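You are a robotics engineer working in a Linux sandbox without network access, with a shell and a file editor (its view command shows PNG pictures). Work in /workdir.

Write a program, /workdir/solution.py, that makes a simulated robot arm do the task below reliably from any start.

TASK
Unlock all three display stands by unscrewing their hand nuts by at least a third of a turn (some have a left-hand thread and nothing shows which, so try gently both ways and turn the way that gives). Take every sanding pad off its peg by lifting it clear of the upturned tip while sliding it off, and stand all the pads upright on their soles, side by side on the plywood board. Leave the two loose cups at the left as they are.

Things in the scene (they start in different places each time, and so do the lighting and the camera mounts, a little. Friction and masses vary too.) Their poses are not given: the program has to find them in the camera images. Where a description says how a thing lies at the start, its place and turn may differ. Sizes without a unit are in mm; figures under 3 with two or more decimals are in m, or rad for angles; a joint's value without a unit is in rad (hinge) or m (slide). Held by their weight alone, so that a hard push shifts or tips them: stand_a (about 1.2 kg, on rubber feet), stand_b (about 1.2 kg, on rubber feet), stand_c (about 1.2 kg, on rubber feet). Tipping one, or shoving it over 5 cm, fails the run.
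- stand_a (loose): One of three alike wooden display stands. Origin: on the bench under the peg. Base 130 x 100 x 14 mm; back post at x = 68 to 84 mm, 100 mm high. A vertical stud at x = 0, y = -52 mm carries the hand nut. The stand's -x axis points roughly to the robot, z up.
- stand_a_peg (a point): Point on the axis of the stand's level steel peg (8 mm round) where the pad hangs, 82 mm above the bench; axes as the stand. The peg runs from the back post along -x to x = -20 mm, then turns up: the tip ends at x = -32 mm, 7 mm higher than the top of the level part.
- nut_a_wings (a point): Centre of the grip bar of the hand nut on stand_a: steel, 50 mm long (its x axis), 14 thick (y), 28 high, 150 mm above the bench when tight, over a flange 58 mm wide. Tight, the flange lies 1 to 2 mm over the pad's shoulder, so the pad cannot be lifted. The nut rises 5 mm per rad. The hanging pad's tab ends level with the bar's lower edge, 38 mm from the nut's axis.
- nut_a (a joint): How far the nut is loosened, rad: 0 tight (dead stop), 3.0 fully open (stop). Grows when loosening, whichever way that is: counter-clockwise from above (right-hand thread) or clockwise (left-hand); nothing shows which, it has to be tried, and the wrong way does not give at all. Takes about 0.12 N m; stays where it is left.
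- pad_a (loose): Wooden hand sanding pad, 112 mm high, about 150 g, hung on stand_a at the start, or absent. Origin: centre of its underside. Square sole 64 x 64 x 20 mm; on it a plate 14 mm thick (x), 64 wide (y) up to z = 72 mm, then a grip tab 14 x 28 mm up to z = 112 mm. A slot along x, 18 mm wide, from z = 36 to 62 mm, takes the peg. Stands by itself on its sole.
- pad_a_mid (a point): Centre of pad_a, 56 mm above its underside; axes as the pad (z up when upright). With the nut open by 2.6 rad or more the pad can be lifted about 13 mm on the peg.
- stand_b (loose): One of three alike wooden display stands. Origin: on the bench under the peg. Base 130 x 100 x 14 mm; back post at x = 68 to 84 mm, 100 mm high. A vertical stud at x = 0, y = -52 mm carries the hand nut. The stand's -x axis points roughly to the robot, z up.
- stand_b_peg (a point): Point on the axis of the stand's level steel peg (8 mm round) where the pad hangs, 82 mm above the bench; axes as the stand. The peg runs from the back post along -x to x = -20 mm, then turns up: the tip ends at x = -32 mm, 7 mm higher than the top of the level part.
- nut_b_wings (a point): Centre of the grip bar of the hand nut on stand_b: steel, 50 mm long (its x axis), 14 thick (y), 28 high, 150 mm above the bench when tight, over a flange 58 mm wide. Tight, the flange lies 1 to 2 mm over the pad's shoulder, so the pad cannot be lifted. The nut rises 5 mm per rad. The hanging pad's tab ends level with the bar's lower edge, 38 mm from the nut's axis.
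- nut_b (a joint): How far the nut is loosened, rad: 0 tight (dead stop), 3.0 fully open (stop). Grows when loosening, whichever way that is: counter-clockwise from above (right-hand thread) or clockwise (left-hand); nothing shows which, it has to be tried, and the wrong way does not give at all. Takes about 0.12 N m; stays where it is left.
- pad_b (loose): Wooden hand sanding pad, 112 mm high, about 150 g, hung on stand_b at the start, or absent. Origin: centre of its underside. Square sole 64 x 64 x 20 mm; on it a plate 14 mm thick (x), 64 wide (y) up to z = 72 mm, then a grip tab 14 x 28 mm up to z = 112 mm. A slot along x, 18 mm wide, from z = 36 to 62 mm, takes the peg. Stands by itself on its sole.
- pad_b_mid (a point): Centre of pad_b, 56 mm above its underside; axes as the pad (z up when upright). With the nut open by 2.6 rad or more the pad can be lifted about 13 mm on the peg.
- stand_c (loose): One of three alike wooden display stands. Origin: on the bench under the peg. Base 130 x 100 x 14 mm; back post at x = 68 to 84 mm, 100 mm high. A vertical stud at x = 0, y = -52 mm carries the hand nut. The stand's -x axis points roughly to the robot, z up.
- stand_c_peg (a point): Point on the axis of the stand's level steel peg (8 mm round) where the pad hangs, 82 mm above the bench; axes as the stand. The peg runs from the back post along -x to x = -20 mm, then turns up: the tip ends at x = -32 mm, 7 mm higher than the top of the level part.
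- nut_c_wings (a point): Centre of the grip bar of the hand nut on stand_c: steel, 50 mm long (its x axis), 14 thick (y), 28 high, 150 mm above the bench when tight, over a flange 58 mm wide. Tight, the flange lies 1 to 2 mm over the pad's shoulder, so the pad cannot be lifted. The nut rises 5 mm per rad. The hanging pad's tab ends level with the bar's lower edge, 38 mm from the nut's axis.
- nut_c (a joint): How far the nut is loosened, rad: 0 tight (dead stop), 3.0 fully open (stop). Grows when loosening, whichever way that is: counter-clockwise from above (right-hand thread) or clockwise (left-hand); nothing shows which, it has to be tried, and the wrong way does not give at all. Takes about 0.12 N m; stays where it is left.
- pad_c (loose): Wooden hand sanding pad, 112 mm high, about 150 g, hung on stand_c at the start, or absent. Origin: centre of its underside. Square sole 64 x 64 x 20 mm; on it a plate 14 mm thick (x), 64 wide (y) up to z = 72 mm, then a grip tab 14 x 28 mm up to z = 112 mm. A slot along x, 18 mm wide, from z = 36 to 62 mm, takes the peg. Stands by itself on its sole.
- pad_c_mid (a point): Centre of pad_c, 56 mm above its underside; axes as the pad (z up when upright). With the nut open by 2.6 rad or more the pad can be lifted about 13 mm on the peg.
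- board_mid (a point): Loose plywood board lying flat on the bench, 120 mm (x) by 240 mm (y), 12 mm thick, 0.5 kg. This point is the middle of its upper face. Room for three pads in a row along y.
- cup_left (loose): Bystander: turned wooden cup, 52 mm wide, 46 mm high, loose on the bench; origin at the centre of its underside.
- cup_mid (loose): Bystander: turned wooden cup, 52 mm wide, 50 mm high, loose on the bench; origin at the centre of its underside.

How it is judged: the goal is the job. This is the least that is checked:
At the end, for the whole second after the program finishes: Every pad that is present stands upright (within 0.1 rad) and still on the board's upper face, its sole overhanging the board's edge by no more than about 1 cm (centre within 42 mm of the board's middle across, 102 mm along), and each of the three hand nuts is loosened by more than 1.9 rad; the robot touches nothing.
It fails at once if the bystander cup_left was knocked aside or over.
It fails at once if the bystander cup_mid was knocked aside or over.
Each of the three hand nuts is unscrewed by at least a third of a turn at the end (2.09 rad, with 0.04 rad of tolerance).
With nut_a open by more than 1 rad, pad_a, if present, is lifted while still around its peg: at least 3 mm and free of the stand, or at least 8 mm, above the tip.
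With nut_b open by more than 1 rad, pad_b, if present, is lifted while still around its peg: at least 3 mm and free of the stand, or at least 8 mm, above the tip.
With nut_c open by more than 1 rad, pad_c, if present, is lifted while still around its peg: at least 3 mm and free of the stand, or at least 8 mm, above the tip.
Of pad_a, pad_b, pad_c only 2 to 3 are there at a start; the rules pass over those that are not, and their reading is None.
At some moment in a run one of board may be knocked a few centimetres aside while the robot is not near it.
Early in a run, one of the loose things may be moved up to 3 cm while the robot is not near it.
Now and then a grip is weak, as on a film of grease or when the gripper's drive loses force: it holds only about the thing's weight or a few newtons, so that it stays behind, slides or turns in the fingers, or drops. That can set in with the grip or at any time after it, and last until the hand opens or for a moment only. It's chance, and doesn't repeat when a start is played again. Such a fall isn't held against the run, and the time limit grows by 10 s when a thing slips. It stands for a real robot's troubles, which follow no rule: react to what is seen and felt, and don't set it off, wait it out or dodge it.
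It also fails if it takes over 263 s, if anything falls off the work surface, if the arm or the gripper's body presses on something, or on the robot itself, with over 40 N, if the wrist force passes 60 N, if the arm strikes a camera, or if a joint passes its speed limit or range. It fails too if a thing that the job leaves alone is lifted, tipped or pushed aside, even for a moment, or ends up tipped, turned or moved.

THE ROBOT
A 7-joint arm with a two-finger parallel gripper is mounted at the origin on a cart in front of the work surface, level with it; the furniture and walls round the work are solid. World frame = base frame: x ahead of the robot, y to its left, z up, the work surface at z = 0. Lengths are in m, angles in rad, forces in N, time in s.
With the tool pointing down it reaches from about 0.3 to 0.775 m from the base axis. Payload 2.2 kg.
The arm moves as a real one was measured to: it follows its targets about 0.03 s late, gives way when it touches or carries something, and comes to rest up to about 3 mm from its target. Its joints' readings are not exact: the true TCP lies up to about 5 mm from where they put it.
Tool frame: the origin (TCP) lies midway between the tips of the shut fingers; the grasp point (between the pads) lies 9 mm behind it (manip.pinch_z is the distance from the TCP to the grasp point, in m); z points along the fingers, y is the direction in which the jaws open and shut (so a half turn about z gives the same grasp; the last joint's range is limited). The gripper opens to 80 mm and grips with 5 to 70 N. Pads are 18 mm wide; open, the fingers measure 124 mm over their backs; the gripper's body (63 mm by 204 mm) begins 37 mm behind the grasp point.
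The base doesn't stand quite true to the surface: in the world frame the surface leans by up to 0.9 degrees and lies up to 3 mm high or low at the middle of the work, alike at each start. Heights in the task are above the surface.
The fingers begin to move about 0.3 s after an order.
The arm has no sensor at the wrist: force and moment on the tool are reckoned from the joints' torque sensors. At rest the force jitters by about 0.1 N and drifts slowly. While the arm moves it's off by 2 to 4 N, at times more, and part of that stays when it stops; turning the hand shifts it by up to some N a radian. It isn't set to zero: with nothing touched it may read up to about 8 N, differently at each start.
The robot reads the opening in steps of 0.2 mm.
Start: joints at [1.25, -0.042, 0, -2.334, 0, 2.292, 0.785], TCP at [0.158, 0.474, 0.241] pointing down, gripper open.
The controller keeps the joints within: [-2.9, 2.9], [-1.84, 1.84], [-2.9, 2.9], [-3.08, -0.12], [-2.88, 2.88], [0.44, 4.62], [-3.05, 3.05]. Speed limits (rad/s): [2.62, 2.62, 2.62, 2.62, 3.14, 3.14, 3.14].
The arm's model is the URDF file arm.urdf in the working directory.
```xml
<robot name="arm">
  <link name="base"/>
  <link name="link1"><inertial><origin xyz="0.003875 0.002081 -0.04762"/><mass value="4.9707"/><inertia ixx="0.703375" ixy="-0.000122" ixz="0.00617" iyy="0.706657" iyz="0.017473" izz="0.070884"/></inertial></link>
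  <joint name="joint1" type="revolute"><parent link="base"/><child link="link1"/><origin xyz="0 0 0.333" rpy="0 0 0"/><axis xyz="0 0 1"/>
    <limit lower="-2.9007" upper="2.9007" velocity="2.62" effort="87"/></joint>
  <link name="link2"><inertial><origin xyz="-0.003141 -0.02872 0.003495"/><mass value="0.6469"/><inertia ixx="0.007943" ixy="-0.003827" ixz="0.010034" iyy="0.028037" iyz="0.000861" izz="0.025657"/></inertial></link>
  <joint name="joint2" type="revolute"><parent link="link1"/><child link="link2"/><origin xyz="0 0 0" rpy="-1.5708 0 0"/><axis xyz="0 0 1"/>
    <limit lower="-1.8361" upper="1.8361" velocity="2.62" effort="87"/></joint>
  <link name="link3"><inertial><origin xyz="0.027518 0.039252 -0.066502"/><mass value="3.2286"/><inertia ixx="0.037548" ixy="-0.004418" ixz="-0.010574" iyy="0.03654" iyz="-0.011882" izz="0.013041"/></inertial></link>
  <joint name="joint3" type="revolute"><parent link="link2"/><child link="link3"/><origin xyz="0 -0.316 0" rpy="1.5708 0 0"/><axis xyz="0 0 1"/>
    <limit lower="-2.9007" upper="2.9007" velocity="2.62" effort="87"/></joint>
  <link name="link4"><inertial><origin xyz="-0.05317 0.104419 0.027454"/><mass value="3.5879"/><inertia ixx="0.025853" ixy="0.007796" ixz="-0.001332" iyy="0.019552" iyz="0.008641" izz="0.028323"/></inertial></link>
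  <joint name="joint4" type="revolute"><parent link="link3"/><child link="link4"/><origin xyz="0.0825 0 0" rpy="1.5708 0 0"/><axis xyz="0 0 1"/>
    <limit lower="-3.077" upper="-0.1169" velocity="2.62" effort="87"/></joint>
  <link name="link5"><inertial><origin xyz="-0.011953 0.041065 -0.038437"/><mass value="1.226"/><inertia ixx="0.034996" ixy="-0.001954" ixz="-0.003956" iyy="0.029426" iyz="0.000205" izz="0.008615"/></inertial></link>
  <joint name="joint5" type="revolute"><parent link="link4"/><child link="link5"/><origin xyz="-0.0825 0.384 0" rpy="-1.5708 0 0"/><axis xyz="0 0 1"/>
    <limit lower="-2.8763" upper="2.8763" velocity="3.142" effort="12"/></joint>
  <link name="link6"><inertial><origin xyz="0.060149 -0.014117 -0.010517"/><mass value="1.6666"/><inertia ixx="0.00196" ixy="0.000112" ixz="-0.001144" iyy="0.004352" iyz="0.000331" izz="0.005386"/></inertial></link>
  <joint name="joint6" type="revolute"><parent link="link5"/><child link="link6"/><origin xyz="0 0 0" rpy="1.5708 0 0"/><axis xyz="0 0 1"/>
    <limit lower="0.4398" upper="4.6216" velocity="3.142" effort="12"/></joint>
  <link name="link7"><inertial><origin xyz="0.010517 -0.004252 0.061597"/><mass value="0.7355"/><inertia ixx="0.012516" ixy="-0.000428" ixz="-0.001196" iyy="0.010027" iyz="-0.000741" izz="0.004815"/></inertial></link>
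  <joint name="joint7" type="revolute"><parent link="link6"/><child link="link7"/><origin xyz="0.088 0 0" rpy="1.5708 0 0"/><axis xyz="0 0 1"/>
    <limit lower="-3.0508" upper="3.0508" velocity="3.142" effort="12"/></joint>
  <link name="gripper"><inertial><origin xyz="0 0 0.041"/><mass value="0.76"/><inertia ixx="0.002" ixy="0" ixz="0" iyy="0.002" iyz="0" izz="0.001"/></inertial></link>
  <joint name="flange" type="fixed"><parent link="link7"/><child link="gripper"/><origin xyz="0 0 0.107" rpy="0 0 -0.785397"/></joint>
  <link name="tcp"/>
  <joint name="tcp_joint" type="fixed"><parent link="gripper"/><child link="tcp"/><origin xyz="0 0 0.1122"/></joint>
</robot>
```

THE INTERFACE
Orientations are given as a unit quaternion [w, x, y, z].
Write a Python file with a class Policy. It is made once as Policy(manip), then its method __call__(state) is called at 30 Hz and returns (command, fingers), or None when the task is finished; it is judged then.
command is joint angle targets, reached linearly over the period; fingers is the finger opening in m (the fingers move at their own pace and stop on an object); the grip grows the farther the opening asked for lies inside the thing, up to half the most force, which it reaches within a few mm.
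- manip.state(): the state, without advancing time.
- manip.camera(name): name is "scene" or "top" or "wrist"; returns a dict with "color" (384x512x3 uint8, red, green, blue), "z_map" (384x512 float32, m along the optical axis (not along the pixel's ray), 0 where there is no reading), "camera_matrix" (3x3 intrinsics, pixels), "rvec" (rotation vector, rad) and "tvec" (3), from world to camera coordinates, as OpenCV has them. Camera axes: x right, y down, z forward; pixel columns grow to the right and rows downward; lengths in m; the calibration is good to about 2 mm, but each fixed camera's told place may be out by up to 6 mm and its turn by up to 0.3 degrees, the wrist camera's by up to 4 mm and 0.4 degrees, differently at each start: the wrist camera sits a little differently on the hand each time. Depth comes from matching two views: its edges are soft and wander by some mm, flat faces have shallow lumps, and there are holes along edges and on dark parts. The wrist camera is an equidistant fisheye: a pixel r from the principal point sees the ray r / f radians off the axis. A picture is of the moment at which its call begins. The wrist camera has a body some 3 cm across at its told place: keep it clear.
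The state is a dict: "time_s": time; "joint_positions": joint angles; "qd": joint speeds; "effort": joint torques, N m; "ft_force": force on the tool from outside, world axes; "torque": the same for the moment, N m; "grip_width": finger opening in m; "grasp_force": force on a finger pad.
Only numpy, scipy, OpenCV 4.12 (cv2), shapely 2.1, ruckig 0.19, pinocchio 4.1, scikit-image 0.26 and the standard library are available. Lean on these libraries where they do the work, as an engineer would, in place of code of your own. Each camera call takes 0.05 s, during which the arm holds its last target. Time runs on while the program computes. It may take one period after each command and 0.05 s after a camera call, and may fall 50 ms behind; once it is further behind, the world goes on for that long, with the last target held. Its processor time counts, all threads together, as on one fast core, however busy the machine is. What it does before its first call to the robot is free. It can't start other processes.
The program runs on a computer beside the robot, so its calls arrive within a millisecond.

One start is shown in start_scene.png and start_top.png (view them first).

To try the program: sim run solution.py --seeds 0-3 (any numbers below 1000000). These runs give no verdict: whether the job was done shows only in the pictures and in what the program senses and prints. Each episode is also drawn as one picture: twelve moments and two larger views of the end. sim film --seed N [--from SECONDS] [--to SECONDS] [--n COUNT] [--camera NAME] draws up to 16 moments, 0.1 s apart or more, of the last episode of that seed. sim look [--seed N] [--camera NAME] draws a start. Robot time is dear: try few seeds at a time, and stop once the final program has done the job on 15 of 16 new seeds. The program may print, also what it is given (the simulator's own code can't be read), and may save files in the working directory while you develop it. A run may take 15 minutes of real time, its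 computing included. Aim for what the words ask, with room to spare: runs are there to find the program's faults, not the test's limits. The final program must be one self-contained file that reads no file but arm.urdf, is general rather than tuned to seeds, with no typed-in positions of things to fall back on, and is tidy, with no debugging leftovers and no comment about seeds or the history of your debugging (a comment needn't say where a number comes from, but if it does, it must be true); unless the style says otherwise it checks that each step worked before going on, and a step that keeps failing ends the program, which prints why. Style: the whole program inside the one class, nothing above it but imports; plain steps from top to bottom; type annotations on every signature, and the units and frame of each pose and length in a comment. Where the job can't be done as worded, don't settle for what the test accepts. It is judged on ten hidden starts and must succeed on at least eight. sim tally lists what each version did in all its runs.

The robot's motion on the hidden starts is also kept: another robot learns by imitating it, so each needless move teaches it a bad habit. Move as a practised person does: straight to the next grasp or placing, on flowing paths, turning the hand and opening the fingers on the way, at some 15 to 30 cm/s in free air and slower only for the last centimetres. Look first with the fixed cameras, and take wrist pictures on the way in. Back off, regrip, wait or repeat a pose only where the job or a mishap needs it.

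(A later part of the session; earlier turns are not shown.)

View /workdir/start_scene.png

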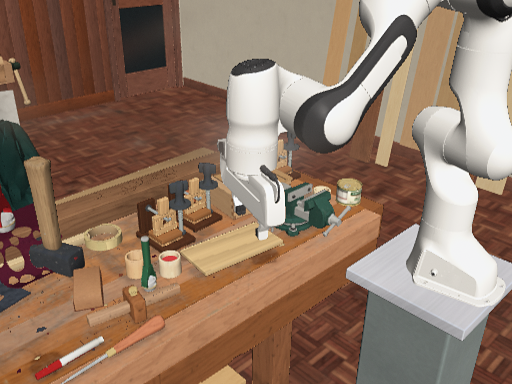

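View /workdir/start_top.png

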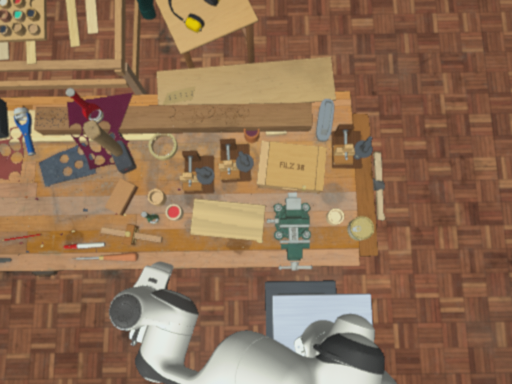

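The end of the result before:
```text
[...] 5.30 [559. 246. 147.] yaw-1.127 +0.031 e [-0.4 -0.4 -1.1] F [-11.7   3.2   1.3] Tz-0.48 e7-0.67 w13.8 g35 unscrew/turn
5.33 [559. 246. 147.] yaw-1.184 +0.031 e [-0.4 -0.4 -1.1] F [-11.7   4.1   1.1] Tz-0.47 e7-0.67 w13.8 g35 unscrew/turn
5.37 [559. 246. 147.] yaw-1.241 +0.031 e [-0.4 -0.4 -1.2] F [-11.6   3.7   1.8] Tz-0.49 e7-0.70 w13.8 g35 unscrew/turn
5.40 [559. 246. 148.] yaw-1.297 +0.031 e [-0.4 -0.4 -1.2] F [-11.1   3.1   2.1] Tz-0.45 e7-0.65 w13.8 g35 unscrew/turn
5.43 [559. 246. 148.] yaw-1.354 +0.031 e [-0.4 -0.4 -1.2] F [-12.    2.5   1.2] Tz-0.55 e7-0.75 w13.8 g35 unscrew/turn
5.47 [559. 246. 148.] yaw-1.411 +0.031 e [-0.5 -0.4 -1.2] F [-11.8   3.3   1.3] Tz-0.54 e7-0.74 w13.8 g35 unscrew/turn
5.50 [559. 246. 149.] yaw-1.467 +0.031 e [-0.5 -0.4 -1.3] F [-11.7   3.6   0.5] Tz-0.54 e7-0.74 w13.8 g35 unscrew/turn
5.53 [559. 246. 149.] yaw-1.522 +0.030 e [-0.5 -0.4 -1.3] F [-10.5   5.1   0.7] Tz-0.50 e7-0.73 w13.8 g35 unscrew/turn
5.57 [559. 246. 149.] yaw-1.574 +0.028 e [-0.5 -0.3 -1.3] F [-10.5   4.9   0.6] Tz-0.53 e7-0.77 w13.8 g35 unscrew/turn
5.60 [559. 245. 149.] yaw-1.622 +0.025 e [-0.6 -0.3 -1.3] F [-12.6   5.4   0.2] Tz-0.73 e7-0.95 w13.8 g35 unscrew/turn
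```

```bash
cd /workdir; python3 lg.py 3 4.7 6 1|cut -c1-110; python3 lg.py 2 38 39 1|cut -c1-130;python3 lg.py 2|tail -5; python3 - <<'E'
from u import *
for p in ([.55,.37,.15],[.55,.24,.15],[.52,-.14,.15]):
  q=np.array([.3,.3,0,-2,0,2.3,0.]);R=pin.rpy.rpyToMatrix(np.pi,0,np.arctan2(p[1],p[0])+.785)
  for q3 in (0,.3,.6,.9,1.2):
    q[2]=q3
    for _ in range(30):
        J=pin.computeFrameJacobian(M,D,q,F,pin.LOCAL_WORLD_ALIGNED);T=fk(q);J[:,2]=0;q+=.5*np.linalg.pinv(J)@np.r_[p-T[:3,3],pin.log3(R@T[:3,:3].T)]
    print(q.round(2),D.oMi[4].translation.round(2))
E
```

```text
4.70 [ 531. -143.  140.] yaw1.134 -0.002 e [ 0.2 -0.3  1.2] F [0.5 0.8 2.3] Tz+0.01 e7-0.10 w13.8 g35 unscrew/
4.73 [ 531. -143.  139.] yaw1.134 -0.002 e [ 0.2 -0.3  1.8] F [0.  0.8 3.7] Tz+0.03 e7-0.09 w13.8 g35 unscrew/
4.77 [ 531. -143.  138.] yaw1.134 -0.002 e [ 0.3 -0.3  2.4] F [-0.2  0.9  4.8] Tz+0.03 e7-0.09 w13.8 g35 unscr
4.80 [ 531. -143.  138.] yaw1.134 -0.002 e [ 0.3 -0.4  2.8] F [-0.5  0.9  5.6] Tz+0.03 e7-0.12 w13.8 g35 unscr
4.83 [ 531. -143.  138.] yaw1.134 -0.002 e [ 0.3 -0.4  3.1] F [-0.8  1.1  6.5] Tz+0.03 e7-0.11 w13.8 g35 unscr
4.87 [ 531. -143.  137.] yaw1.134 -0.002 e [ 0.3 -0.4  3.4] F [-1.   1.2  7.1] Tz+0.02 e7-0.10 w13.8 g35 unscr
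4.90 [ 531. -143.  137.] yaw1.134 -0.002 e [ 0.3 -0.4  3.6] F [-1.3  1.   7.5] Tz+0.03 e7-0.13 w13.8 g35 unscr
4.93 [ 531. -143.  137.] yaw1.134 -0.002 e [ 0.3 -0.4  3.7] F [-1.2  1.1  7.7] Tz+0.03 e7-0.11 w13.8 g35 unscr
4.97 [ 531. -143.  137.] yaw1.134 -0.002 e [ 0.3 -0.4  3.7] F [-1.2  1.2  7.8] Tz+0.03 e7-0.09 w13.8 g35 unscr
5.00 [ 531. -143.  137.] yaw1.134 -0.002 e [ 0.3 -0.4  3.7] F [-1.4  1.2  7.6] Tz+0.03 e7-0.11 w13.8 g35 unscr
5.03 [ 531. -143.  137.] yaw1.134 -0.002 e [ 0.3 -0.4  3.8] F [-1.2  1.2  7.7] Tz+0.03 e7-0.10 w13.8 g35 unscr
5.07 [ 531. -143.  137.] yaw1.132 -0.000 e [ 0.3 -0.4  3.7] F [-1.1  1.2  7.8] Tz+0.02 e7+0.05 w13.8 g35 unscr
5.10 [ 531. -143.  137.] yaw1.127 +0.003 e [ 0.3 -0.5  3.7] F [-0.9  1.4  7.6] Tz+0.07 e7+0.26 w13.8 g35 unscr
5.13 [ 531. -143.  137.] yaw1.120 +0.007 e [ 0.3 -0.6  3.7] F [-0.6  1.5  7.3] Tz+0.17 e7+0.32 w13.8 g35 unscr
5.17 [ 531. -143.  137.] yaw1.110 +0.008 e [ 0.2 -0.6  3.7] F [-0.8  2.   7. ] Tz+0.25 e7+0.38 w13.8 g35 unscr
5.20 [ 531. -143.  137.] yaw1.100 +0.009 e [ 0.2 -0.6  3.7] F [-1.2  2.3  7.6] Tz+0.22 e7+0.32 w13.8 g35 unscr
5.23 [ 531. -143.  137.] yaw1.090 +0.008 e [ 0.2 -0.6  3.7] F [-1.   2.8  7.6] Tz+0.24 e7+0.31 w13.8 g35 unscr
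5.27 [ 531. -143.  137.] yaw1.080 +0.008 e [ 0.3 -0.4  3.7] F [-1.3  2.9  7.7] Tz+0.25 e7+0.32 w13.8 g35 unscr
5.30 [ 531. -143.  137.] yaw1.070 +0.008 e [ 0.3 -0.2  3.7] F [-1.1  2.8  8.2] Tz+0.24 e7+0.31 w13.8 g35 unscr
5.33 [ 531. -143.  137.] yaw1.060 +0.009 e [ 0.3 -0.1  3.7] F [-0.6  2.7  8.4] Tz+0.23 e7+0.29 w13.8 g35 unscr
5.37 [ 531. -143.  137.] yaw1.050 +0.009 e [0.4 0.  3.7] F [-0.5  2.6  8.4] Tz+0.23 e7+0.30 w13.8 g35 unscrew/
5.40 [ 531. -143.  137.] yaw1.040 +0.009 e [0.4 0.1 3.6] F [-0.4  2.2  8.5] Tz+0.21 e7+0.31 w13.8 g35 unscrew/
5.43 [ 531. -143.  137.] yaw1.030 +0.009 e [0.4 0.2 3.3] F [-0.1  2.3  8.4] Tz+0.22 e7+0.27 w13.8 g35 unscrew/
5.47 [ 531. -142.  138.] yaw1.020 +0.009 e [0.4 0.2 2.7] F [0.2 2.3 8.3] Tz+0.20 e7+0.28 w13.8 g35 unscrew/tur
5.50 [ 531. -142.  139.] yaw1.009 +0.010 e [0.4 0.3 1.8] F [0.4 2.  6.3] Tz+0.21 e7+0.31 w13.8 g35 unscrew/tur
5.53 [ 531. -142.  140.] yaw0.993 +0.012 e [0.5 0.3 0.9] F [0.9 2.5 4.6] Tz+0.24 e7+0.41 w13.8 g35 unscrew/tur
5.57 [ 531. -142.  141.] yaw0.971 +0.016 e [0.5 0.3 0. ] F [1.1 2.8 3.6] Tz+0.27 e7+0.42 w13.8 g35 unscrew/tur
5.60 [ 531. -142.  142.] yaw0.943 +0.020 e [ 0.4  0.4 -0.7] F [1.8 2.4 1.7] Tz+0.27 e7+0.40 w13.8 g35 unscrew/
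5.63 [ 531. -142.  142.] yaw0.908 +0.024 e [ 0.3  0.4 -1.3] F [1.9 1.6 0.3] Tz+0.26 e7+0.36 w13.8 g35 unscrew/
5.67 [ 531. -142.  143.] yaw0.867 +0.027 e [ 0.1  0.4 -1.7] F [1.5 2.  0.1] Tz+0.30 e7+0.34 w13.8 g35 unscrew/
5.70 [ 531. -142.  143.] yaw0.819 +0.030 e [-0.1  0.2 -2.1] F [ 2.   1.9 -0.4] Tz+0.28 e7+0.28 w13.8 g35 unscr
5.73 [ 531. -142.  143.] yaw0.767 +0.032 e [-0.2  0.1 -2.3] F [ 2.4  1.  -0.1] Tz+0.24 e7+0.15 w13.8 g35 unscr
5.77 [ 531. -142.  144.] yaw0.712 +0.033 e [-0.3 -0.1 -2.6] F [ 2.2  0.6 -1.1] Tz+0.20 e7+0.06 w13.8 g35 unscr
5.80 [ 531. -142.  144.] yaw0.656 +0.033 e [-0.4 -0.2 -2.9] F [ 2.4 -0.6 -1.3] Tz+0.20 e7-0.00 w13.8 g35 unscr
5.83 [ 531. -142.  144.] yaw0.599 +0.033 e [-0.5 -0.4 -3.2] F [ 2.7  1.5 -1.4] Tz+0.16 e7+0.03 w13.8 g35 unscr
5.87 [ 531. -142.  144.] yaw0.556 +0.023 e [-0.3 -0.  -3.3] F [ 1.6 -0.9 -1.5] Tz+0.01 e7-0.43 w13.8 g35 unscr
5.90 [ 531. -142.  145.] yaw0.528 +0.011 e [-0.4  0.1 -3.2] F [ 2.1 -1.3 -6.3] Tz-0.13 e7-0.60 w13.8 g35 unscr
5.93 [ 531. -142.  145.] yaw0.514 +0.003 e [-0.5 -0.  -3.2] F [ 0.7 -2.1 -5.3] Tz-0.20 e7-0.52 w13.8 g35 unscr
5.97 [ 531. -142.  145.] yaw0.514 -0.004 e [-0.7 -0.3 -3.3] F [ 2.3 -1.6 -6.1] Tz-0.09 e7-0.31 w13.8 g35 unscr
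6.00 [ 531. -142.  145.] yaw0.514 -0.003 e [-0.7 -0.4 -3.3] F [ 2.4 -1.3 -6.1] Tz-0.04 e7-0.11 w13.8 g35 unscr
38.02 [343. 345. 193.] yaw1.580 +0.001 e [ 3.5 -0.8  0.4] F [-0.6 -0.1 -4.1] Tz-0.01 e7+0.17 w13.3 g34 deliver/carry/move/follow
38.06 [338. 347. 191.] yaw1.584 +0.002 e [ 2.4 -0.6  1.5] F [ 0.9  0.5 -4.5] Tz-0.00 e7+0.19 w13.3 g34 deliver/carry/move/follow
38.09 [333. 349. 189.] yaw1.587 +0.002 e [ 1.2 -0.4  2.7] F [-0.8 -0.8 -3.5] Tz-0.11 e7+0.10 w13.3 g34 deliver/carry/move/follow
38.12 [330. 350. 186.] yaw1.589 +0.002 e [ 0.1 -0.2  4. ] F [-0.6 -0.6 -3.8] Tz-0.09 e7+0.11 w13.3 g34 deliver/carry/move/follow
38.16 [327. 351. 181.] yaw1.591 +0.002 e [-0.8 -0.1  5.3] F [-1.2  0.1 -3.4] Tz-0.06 e7+0.11 w13.3 g34 deliver/carry/move/follow
38.19 [325. 352. 177.] yaw1.592 +0.002 e [-1.7 -0.2  6.4] F [-0.9  0.2 -4.5] Tz-0.04 e7+0.14 w13.3 g34 deliver/carry/move/follow
38.23 [324. 352. 171.] yaw1.593 +0.001 e [-2.5 -0.4  7. ] F [-1.4  0.1 -3.4] Tz-0.03 e7+0.14 w13.3 g34 deliver/carry/move/follow
38.26 [323. 352. 165.] yaw1.593 +0.001 e [-3.  -0.7  7. ] F [-0.6 -0.7 -2.5] Tz-0.08 e7+0.08 w13.3 g34 deliver/carry/move/follow
38.29 [323. 352. 159.] yaw1.593 +0.000 e [-3.  -1.   6.4] F [-1.1 -0.1 -3.9] Tz-0.02 e7+0.14 w13.3 g34 deliver/carry/move/follow
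38.33 [323. 352. 153.] yaw1.593 -0.000 e [-2.6 -1.4  5.3] F [-0.5  0.5 -4.1] Tz+0.04 e7+0.24 w13.3 g34 deliver/carry/move/follow
38.36 [323. 352. 148.] yaw1.593 -0.000 e [-1.9 -1.7  3.8] F [-0.9 -0.4 -4.7] Tz-0.03 e7+0.18 w13.3 g34 deliver/carry/move/follow
38.39 [323. 352. 143.] yaw1.593 -0.000 e [-1.  -1.9  2.1] F [-0.3 -0.2 -5.5] Tz-0.00 e7+0.19 w13.3 g34 deliver/carry/move/follow
38.42 [323. 352. 138.] yaw1.593 -0.000 e [-0.4 -1.9  0.3] F [-0.3 -1.4 -4.7] Tz-0.08 e7+0.05 w13.3 g34 deliver/carry/move/follow
38.46 [323. 352. 135.] yaw1.593 -0.000 e [ 0.  -1.7 -1.4] F [ 0.2 -1.3 -5.3] Tz-0.08 e7+0.08 w13.3 g34 deliver/carry/move/follow
38.49 [323. 352. 133.] yaw1.593 -0.000 e [ 0.1 -1.4 -2.8] F [ 0.  -1.3 -6.4] Tz-0.08 e7+0.09 w13.3 g34 deliver/carry/move/follow
38.58 [323. 352. 131.] yaw1.593 -0.000 e [ 0.  -0.6 -4.3] F [-0.2 -0.3 -5.5] Tz-0.02 e7+0.15 w13.3 g34 deliver/set_down/move/follo
38.61 [323. 352. 130.] yaw1.593 -0.000 e [ 0.1 -0.3 -2.6] F [-0.4 -0.1 -4.3] Tz-0.02 e7+0.14 w13.3 g34 deliver/set_down/move/follo
38.64 [323. 352. 129.] yaw1.594 -0.001 e [ 0.4  0.  -1. ] F [-0.2  0.5 -3.8] Tz+0.03 e7+0.10 w13.3 g34 deliver/set_down/move/follo
38.67 [322. 352. 128.] yaw1.595 -0.002 e [0.7 0.1 0.7] F [ 0.1  0.6 -3.3] Tz+0.03 e7+0.01 w13.3 g34 deliver/set_down/move/follow
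38.71 [322. 352. 126.] yaw1.597 -0.004 e [ 1.  -0.   2.2] F [ 0.5  0.5 -3.2] Tz+0.01 e7-0.13 w13.3 g34 deliver/set_down/move/follo
38.74 [321. 352. 124.] yaw1.600 -0.004 e [ 1.1 -0.3  3.5] F [ 0.1  0.8 -2.5] Tz+0.04 e7-0.08 w13.3 g34 deliver/set_down/move/follo
38.77 [321. 352. 121.] yaw1.602 -0.004 e [ 1.  -0.6  4.1] F [ 0.6  1.3 -3. ] Tz+0.09 e7-0.00 w13.3 g34 deliver/set_down/move/follo
38.81 [320. 352. 118.] yaw1.605 -0.003 e [ 0.9 -0.9  4.1] F [ 0.5 -1.   6.6] Tz+0.05 e7-0.00 w13.3 g35 deliver/set_down/move/follo
38.84 [320. 352. 118.] yaw1.605 -0.002 e [ 1.5 -0.4  3.3] F [-0.2 -0.8  8.7] Tz+0.13 e7+0.02 w13.3 g34 deliver/release
38.88 [320. 352. 118.] yaw1.605 -0.002 e [ 2.1 -0.1  3.5] F [ 0.4 -1.3  9.4] Tz+0.10 e7+0.04 w13.3 g34 deliver/release
38.91 [320. 352. 118.] yaw1.605 -0.002 e [ 2.2 -0.3  3.4] F [ 0.2 -1.1  9.3] Tz+0.10 e7+0.01 w13.3 g34 deliver/release
38.94 [320. 352. 118.] yaw1.605 -0.002 e [ 2.1 -0.5  3.5] F [ 0.  -1.1  9.1] Tz+0.10 e7+0.04 w13.3 g34 deliver/release
38.98 [320. 352. 118.] yaw1.605 -0.002 e [ 2.  -0.6  3.5] F [ 0.3 -1.   8.7] Tz+0.11 e7+0.02 w13.3 g34 deliver/release
 33.94 stand [542.  293.4  -0.9] rpy[ 0.     0.    -0.064] pad [ 3.1 -0.8 24.5] rpy[ 0. -0.  0.]
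 35.46 board top [322.8 348.8  10.6] rpy[ 0.    -0.     0.024]
 36.04 held change [-0.   0.1  5.6] rpy[ 0.022  0.    -0.   ] world [545.6 292.1  43.5] rpy[ 0.022 -0.003 -0.065]
 38.49 board wrist [315.4 348.4   9.2] rpy[ 0.    -0.     0.054]
 38.49 held change [ 0.  -3.  -5.9] rpy[-0.04  0.   -0.  ] world [322.5 344.2  38.5] rpy[-0.042  0.006  0.023]
[ 0.59  0.54 -0.   -1.76 -0.    2.3   0.  ] [0.19 0.13 0.56]
[ 0.33  0.56  0.3  -1.75 -0.21  2.28  0.13] [0.21 0.1  0.56]
[ 0.07  0.63  0.6  -1.74 -0.44  2.24  0.26] [0.24 0.06 0.55]
[-0.16  0.78  0.9  -1.72 -0.71  2.14  0.41] [0.27 0.02 0.52]
[-0.33  1.03  1.2  -1.69 -1.03  1.95  0.55] [ 0.3  -0.02  0.47]
[ 0.41  0.37  0.   -2.03 -0.    2.4   0.  ] [0.18 0.08 0.6 ]
[ 0.12  0.39  0.3  -2.03 -0.17  2.39  0.11] [0.19 0.05 0.6 ]
[-0.16  0.45  0.6  -2.02 -0.36  2.36  0.24] [0.2  0.01 0.59]
[-0.43  0.58  0.9  -2.   -0.6   2.29  0.39] [ 0.22 -0.03  0.57]
[-0.65  0.85  1.2  -1.96 -0.94  2.1   0.58] [ 0.25 -0.09  0.52]
[-0.26  0.22  0.   -2.26 -0.    2.48  0.  ] [ 0.15 -0.04  0.62]
[-0.57  0.23  0.3  -2.26 -0.11  2.48  0.08] [ 0.14 -0.06  0.62]
[-0.87  0.27  0.6  -2.25 -0.25  2.47  0.17] [ 0.13 -0.08  0.62]
[-1.16  0.36  0.9  -2.24 -0.44  2.43  0.31] [ 0.12 -0.12  0.61]
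[-1.44  0.6   1.2  -2.21 -0.77  2.29  0.52] [ 0.1  -0.19  0.58]
```

```bash
cd /workdir; python3 lg.py 2 35.3 37.9 2|cut -c1-130; python3 v.py 2 33 41; cp d/r2.pkl d/rslip.pkl
```

View /workdir/a.png

```text
35.36 [545. 295. 116.] yaw1.507 -0.002 e [ 0.1 -0.2 -1. ] F [-0.5 -0.5 -3.1] Tz-0.03 e7-0.06 w13.8 g35 deliver/unhook/grasp
35.42 [545. 295. 116.] yaw1.507 -0.002 e [ 0.1 -0.2 -1. ] F [-1.2 -1.1 -3.4] Tz-0.10 e7-0.08 w13.8 g35 deliver/unhook/grasp
35.54 [545. 295. 116.] yaw1.507 -0.002 e [ 0.1 -0.2 -1.1] F [-0.9 -1.  -3.6] Tz-0.07 e7-0.07 w14.0 g11 deliver/unhook/shift/follow
35.61 [545. 295. 117.] yaw1.507 -0.002 e [ 0.1 -0.2 -2. ] F [-0.8 -1.3 -4.1] Tz-0.08 e7-0.06 w14.0 g5 deliver/unhook/shift/follow
35.67 [545. 295. 120.] yaw1.507 -0.002 e [ 0.3 -0.1 -4. ] F [-0.4 -0.6 -4.9] Tz-0.06 e7-0.07 w14.0 g5 deliver/unhook/shift/follow
35.74 [545. 295. 123.] yaw1.507 -0.002 e [ 0.6 -0.  -4.7] F [-0.3  0.1 -5.2] Tz-0.02 e7-0.05 w14.0 g5 deliver/unhook/shift/follow
35.81 [545. 295. 126.] yaw1.507 -0.003 e [ 0.6 -0.2 -3.2] F [ 0.2 -0.1 -2.9] Tz-0.01 e7-0.11 w14.0 g5 deliver/unhook/shift/follow
35.88 [545. 295. 128.] yaw1.507 -0.003 e [ 0.6 -0.5 -1.1] F [ 0.5 -0.1 -3.4] Tz-0.01 e7-0.10 w14.0 g5 deliver/unhook/shift/follow
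35.94 [545. 295. 129.] yaw1.507 -0.003 e [ 0.5 -0.6 -0.1] F [ 0.9 -0.4 -3.3] Tz-0.03 e7-0.13 w14.0 g5 deliver/unhook/shift/follow
36.01 [545. 295. 129.] yaw1.507 -0.003 e [ 0.4 -0.6 -0.3] F [ 1.  -0.3 -3.5] Tz-0.01 e7-0.10 w14.0 g5 deliver/unhook/shift/follow
36.12 [545. 295. 129.] yaw1.507 -0.003 e [ 0.5 -0.6 -0.3] F [ 0.9 -0.3 -3.4] Tz-0.02 e7-0.13 w14.0 g5 deliver/unhook/shift/follow
36.19 [544. 295. 129.] yaw1.507 -0.003 e [ 1.3 -0.6 -0.3] F [ 1.1 -0.5 -3. ] Tz-0.03 e7-0.09 w14.0 g5 deliver/unhook/shift/follow
36.26 [541. 295. 129.] yaw1.507 -0.002 e [ 3.9 -0.7 -0.8] F [ 2.2 -0.4 -2.7] Tz-0.01 e7+0.09 w14.0 g5 deliver/unhook/shift/follow
36.33 [535. 295. 129.] yaw1.507 +0.000 e [ 6.1 -0.9 -1.4] F [ 2.4 -0.2 -2.9] Tz+0.02 e7+0.19 w14.0 g5 deliver/unhook/shift/follow
36.39 [528. 296. 129.] yaw1.507 -0.000 e [ 6.1 -0.7 -1.4] F [ 0.2 -0.2 -3.7] Tz-0.01 e7+0.15 w14.0 g5 deliver/unhook/shift/follow
36.46 [521. 296. 129.] yaw1.507 +0.000 e [ 4.8 -0.1 -1.1] F [ 0.1 -0.8 -1.5] Tz-0.02 e7+0.07 w14.0 g5 deliver/unhook/shift/follow
36.52 [515. 296. 129.] yaw1.507 +0.000 e [ 4.2  0.5 -0.3] F [ 1.  -0.6 -2. ] Tz-0.03 e7+0.10 w15.3 g5 deliver/unhook/shift/follow
36.59 [508. 297. 129.] yaw1.507 +0.000 e [4.2 0.4 0.3] F [ 1.5 -1.4 -1.9] Tz-0.08 e7+0.05 w16.0 g5 deliver/unhook/shift/follow
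36.66 [503. 297. 129.] yaw1.507 +0.000 e [4.  0.  0.4] F [ 3.8 -1.6 -2. ] Tz+0.02 e7+0.06 w15.0 g36 deliver/unhook/shift/follow
36.73 [498. 298. 129.] yaw1.507 +0.000 e [5.7 0.1 1.1] F [ 6.2 -0.9  0.4] Tz+0.11 e7+0.09 w14.5 g37 deliver/unhook/leave_stand/mov
36.79 [493. 298. 130.] yaw1.507 -0.000 e [ 8.2 -0.5  1.6] F [ 9.4 -0.8  0.9] Tz+0.17 e7+0.14 w14.5 g38 deliver/unhook/leave_stand/
36.86 [486. 299. 131.] yaw1.507 -0.001 e [11.2 -1.1  2. ] F [ 8.2 -1.   3.5] Tz+0.16 e7+0.20 w14.5 g39 deliver/unhook/leave_stand/
36.92 [479. 300. 132.] yaw1.506 +0.000 e [ 8.1 -1.7 -0.1] F [ 1.8 -1.1 -4.1] Tz-0.01 e7+0.20 w14.5 g32 deliver/unhook/leave_stand/
36.99 [472. 301. 133.] yaw1.506 +0.001 e [ 2.  -0.8 -3.8] F [-0.7 -0.7 -5.6] Tz-0.07 e7+0.14 w14.5 g32 deliver/unhook/leave_stand/
37.06 [467. 302. 134.] yaw1.506 +0.002 e [-0.6  1.4 -4.2] F [-1.5  1.1 -5.1] Tz-0.01 e7+0.10 w14.5 g32 deliver/carry/move/follow
37.12 [463. 302. 135.] yaw1.505 +0.001 e [-0.7  2.2 -3. ] F [-0.4  1.7 -4.4] Tz+0.06 e7+0.17 w14.5 g32 deliver/carry/move/follow
37.19 [462. 302. 139.] yaw1.505 -0.000 e [-0.1  1.2 -3.7] F [ 0.9 -0.2 -4.7] Tz-0.00 e7+0.09 w14.5 g32 deliver/carry/move/follow
37.26 [462. 302. 147.] yaw1.505 -0.002 e [ 0.2 -0.  -7. ] F [ 1.6  1.7 -6.1] Tz+0.16 e7+0.06 w14.5 g32 deliver/carry/move/follow
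37.33 [462. 302. 157.] yaw1.505 -0.002 e [ 0.7 -0.5 -9.9] F [ 1.6  0.8 -8.7] Tz+0.10 e7-0.02 w14.0 g31 deliver/carry/move/follow
37.39 [461. 302. 168.] yaw1.505 -0.002 e [  1.2  -0.9 -10.6] F [ 0.1  1.7 -7.5] Tz+0.10 e7+0.02 w13.5 g32 deliver/carry/move/follo
37.46 [459. 303. 179.] yaw1.507 -0.003 e [ 1.8 -1.5 -8.2] F [-0.8  0.6 -5.4] Tz+0.03 e7-0.02 w13.3 g33 deliver/carry/move/follow
37.52 [454. 305. 187.] yaw1.510 -0.004 e [ 3.8 -2.1 -3.6] F [-0.9 -1.4 -3. ] Tz-0.10 e7-0.11 w13.3 g33 deliver/carry/move/follow
37.59 [445. 308. 192.] yaw1.516 -0.001 e [ 7.2 -2.4  1. ] F [ 2.7 -2.3 -0.5] Tz-0.09 e7+0.16 w13.3 g34 deliver/carry/move/follow
37.66 [433. 313. 193.] yaw1.524 -0.001 e [ 9.7 -2.7  2.3] F [ 3.3 -1.2 -0.8] Tz-0.01 e7+0.21 w13.3 g34 deliver/carry/move/follow
37.73 [417. 318. 194.] yaw1.534 -0.001 e [ 9.7 -3.1  0. ] F [ 1.9 -1.1 -4.3] Tz-0.02 e7+0.24 w13.3 g34 deliver/carry/move/follow
37.79 [399. 325. 194.] yaw1.545 +0.000 e [ 8.6 -2.2 -2.8] F [ 1.1  0.1 -4.8] Tz+0.01 e7+0.25 w13.3 g34 deliver/carry/move/follow
37.86 [382. 331. 194.] yaw1.556 +0.001 e [ 7.3 -1.  -3.5] F [ 1.2 -1.1 -3.8] Tz-0.11 e7+0.10 w13.3 g34 deliver/carry/move/follow
```

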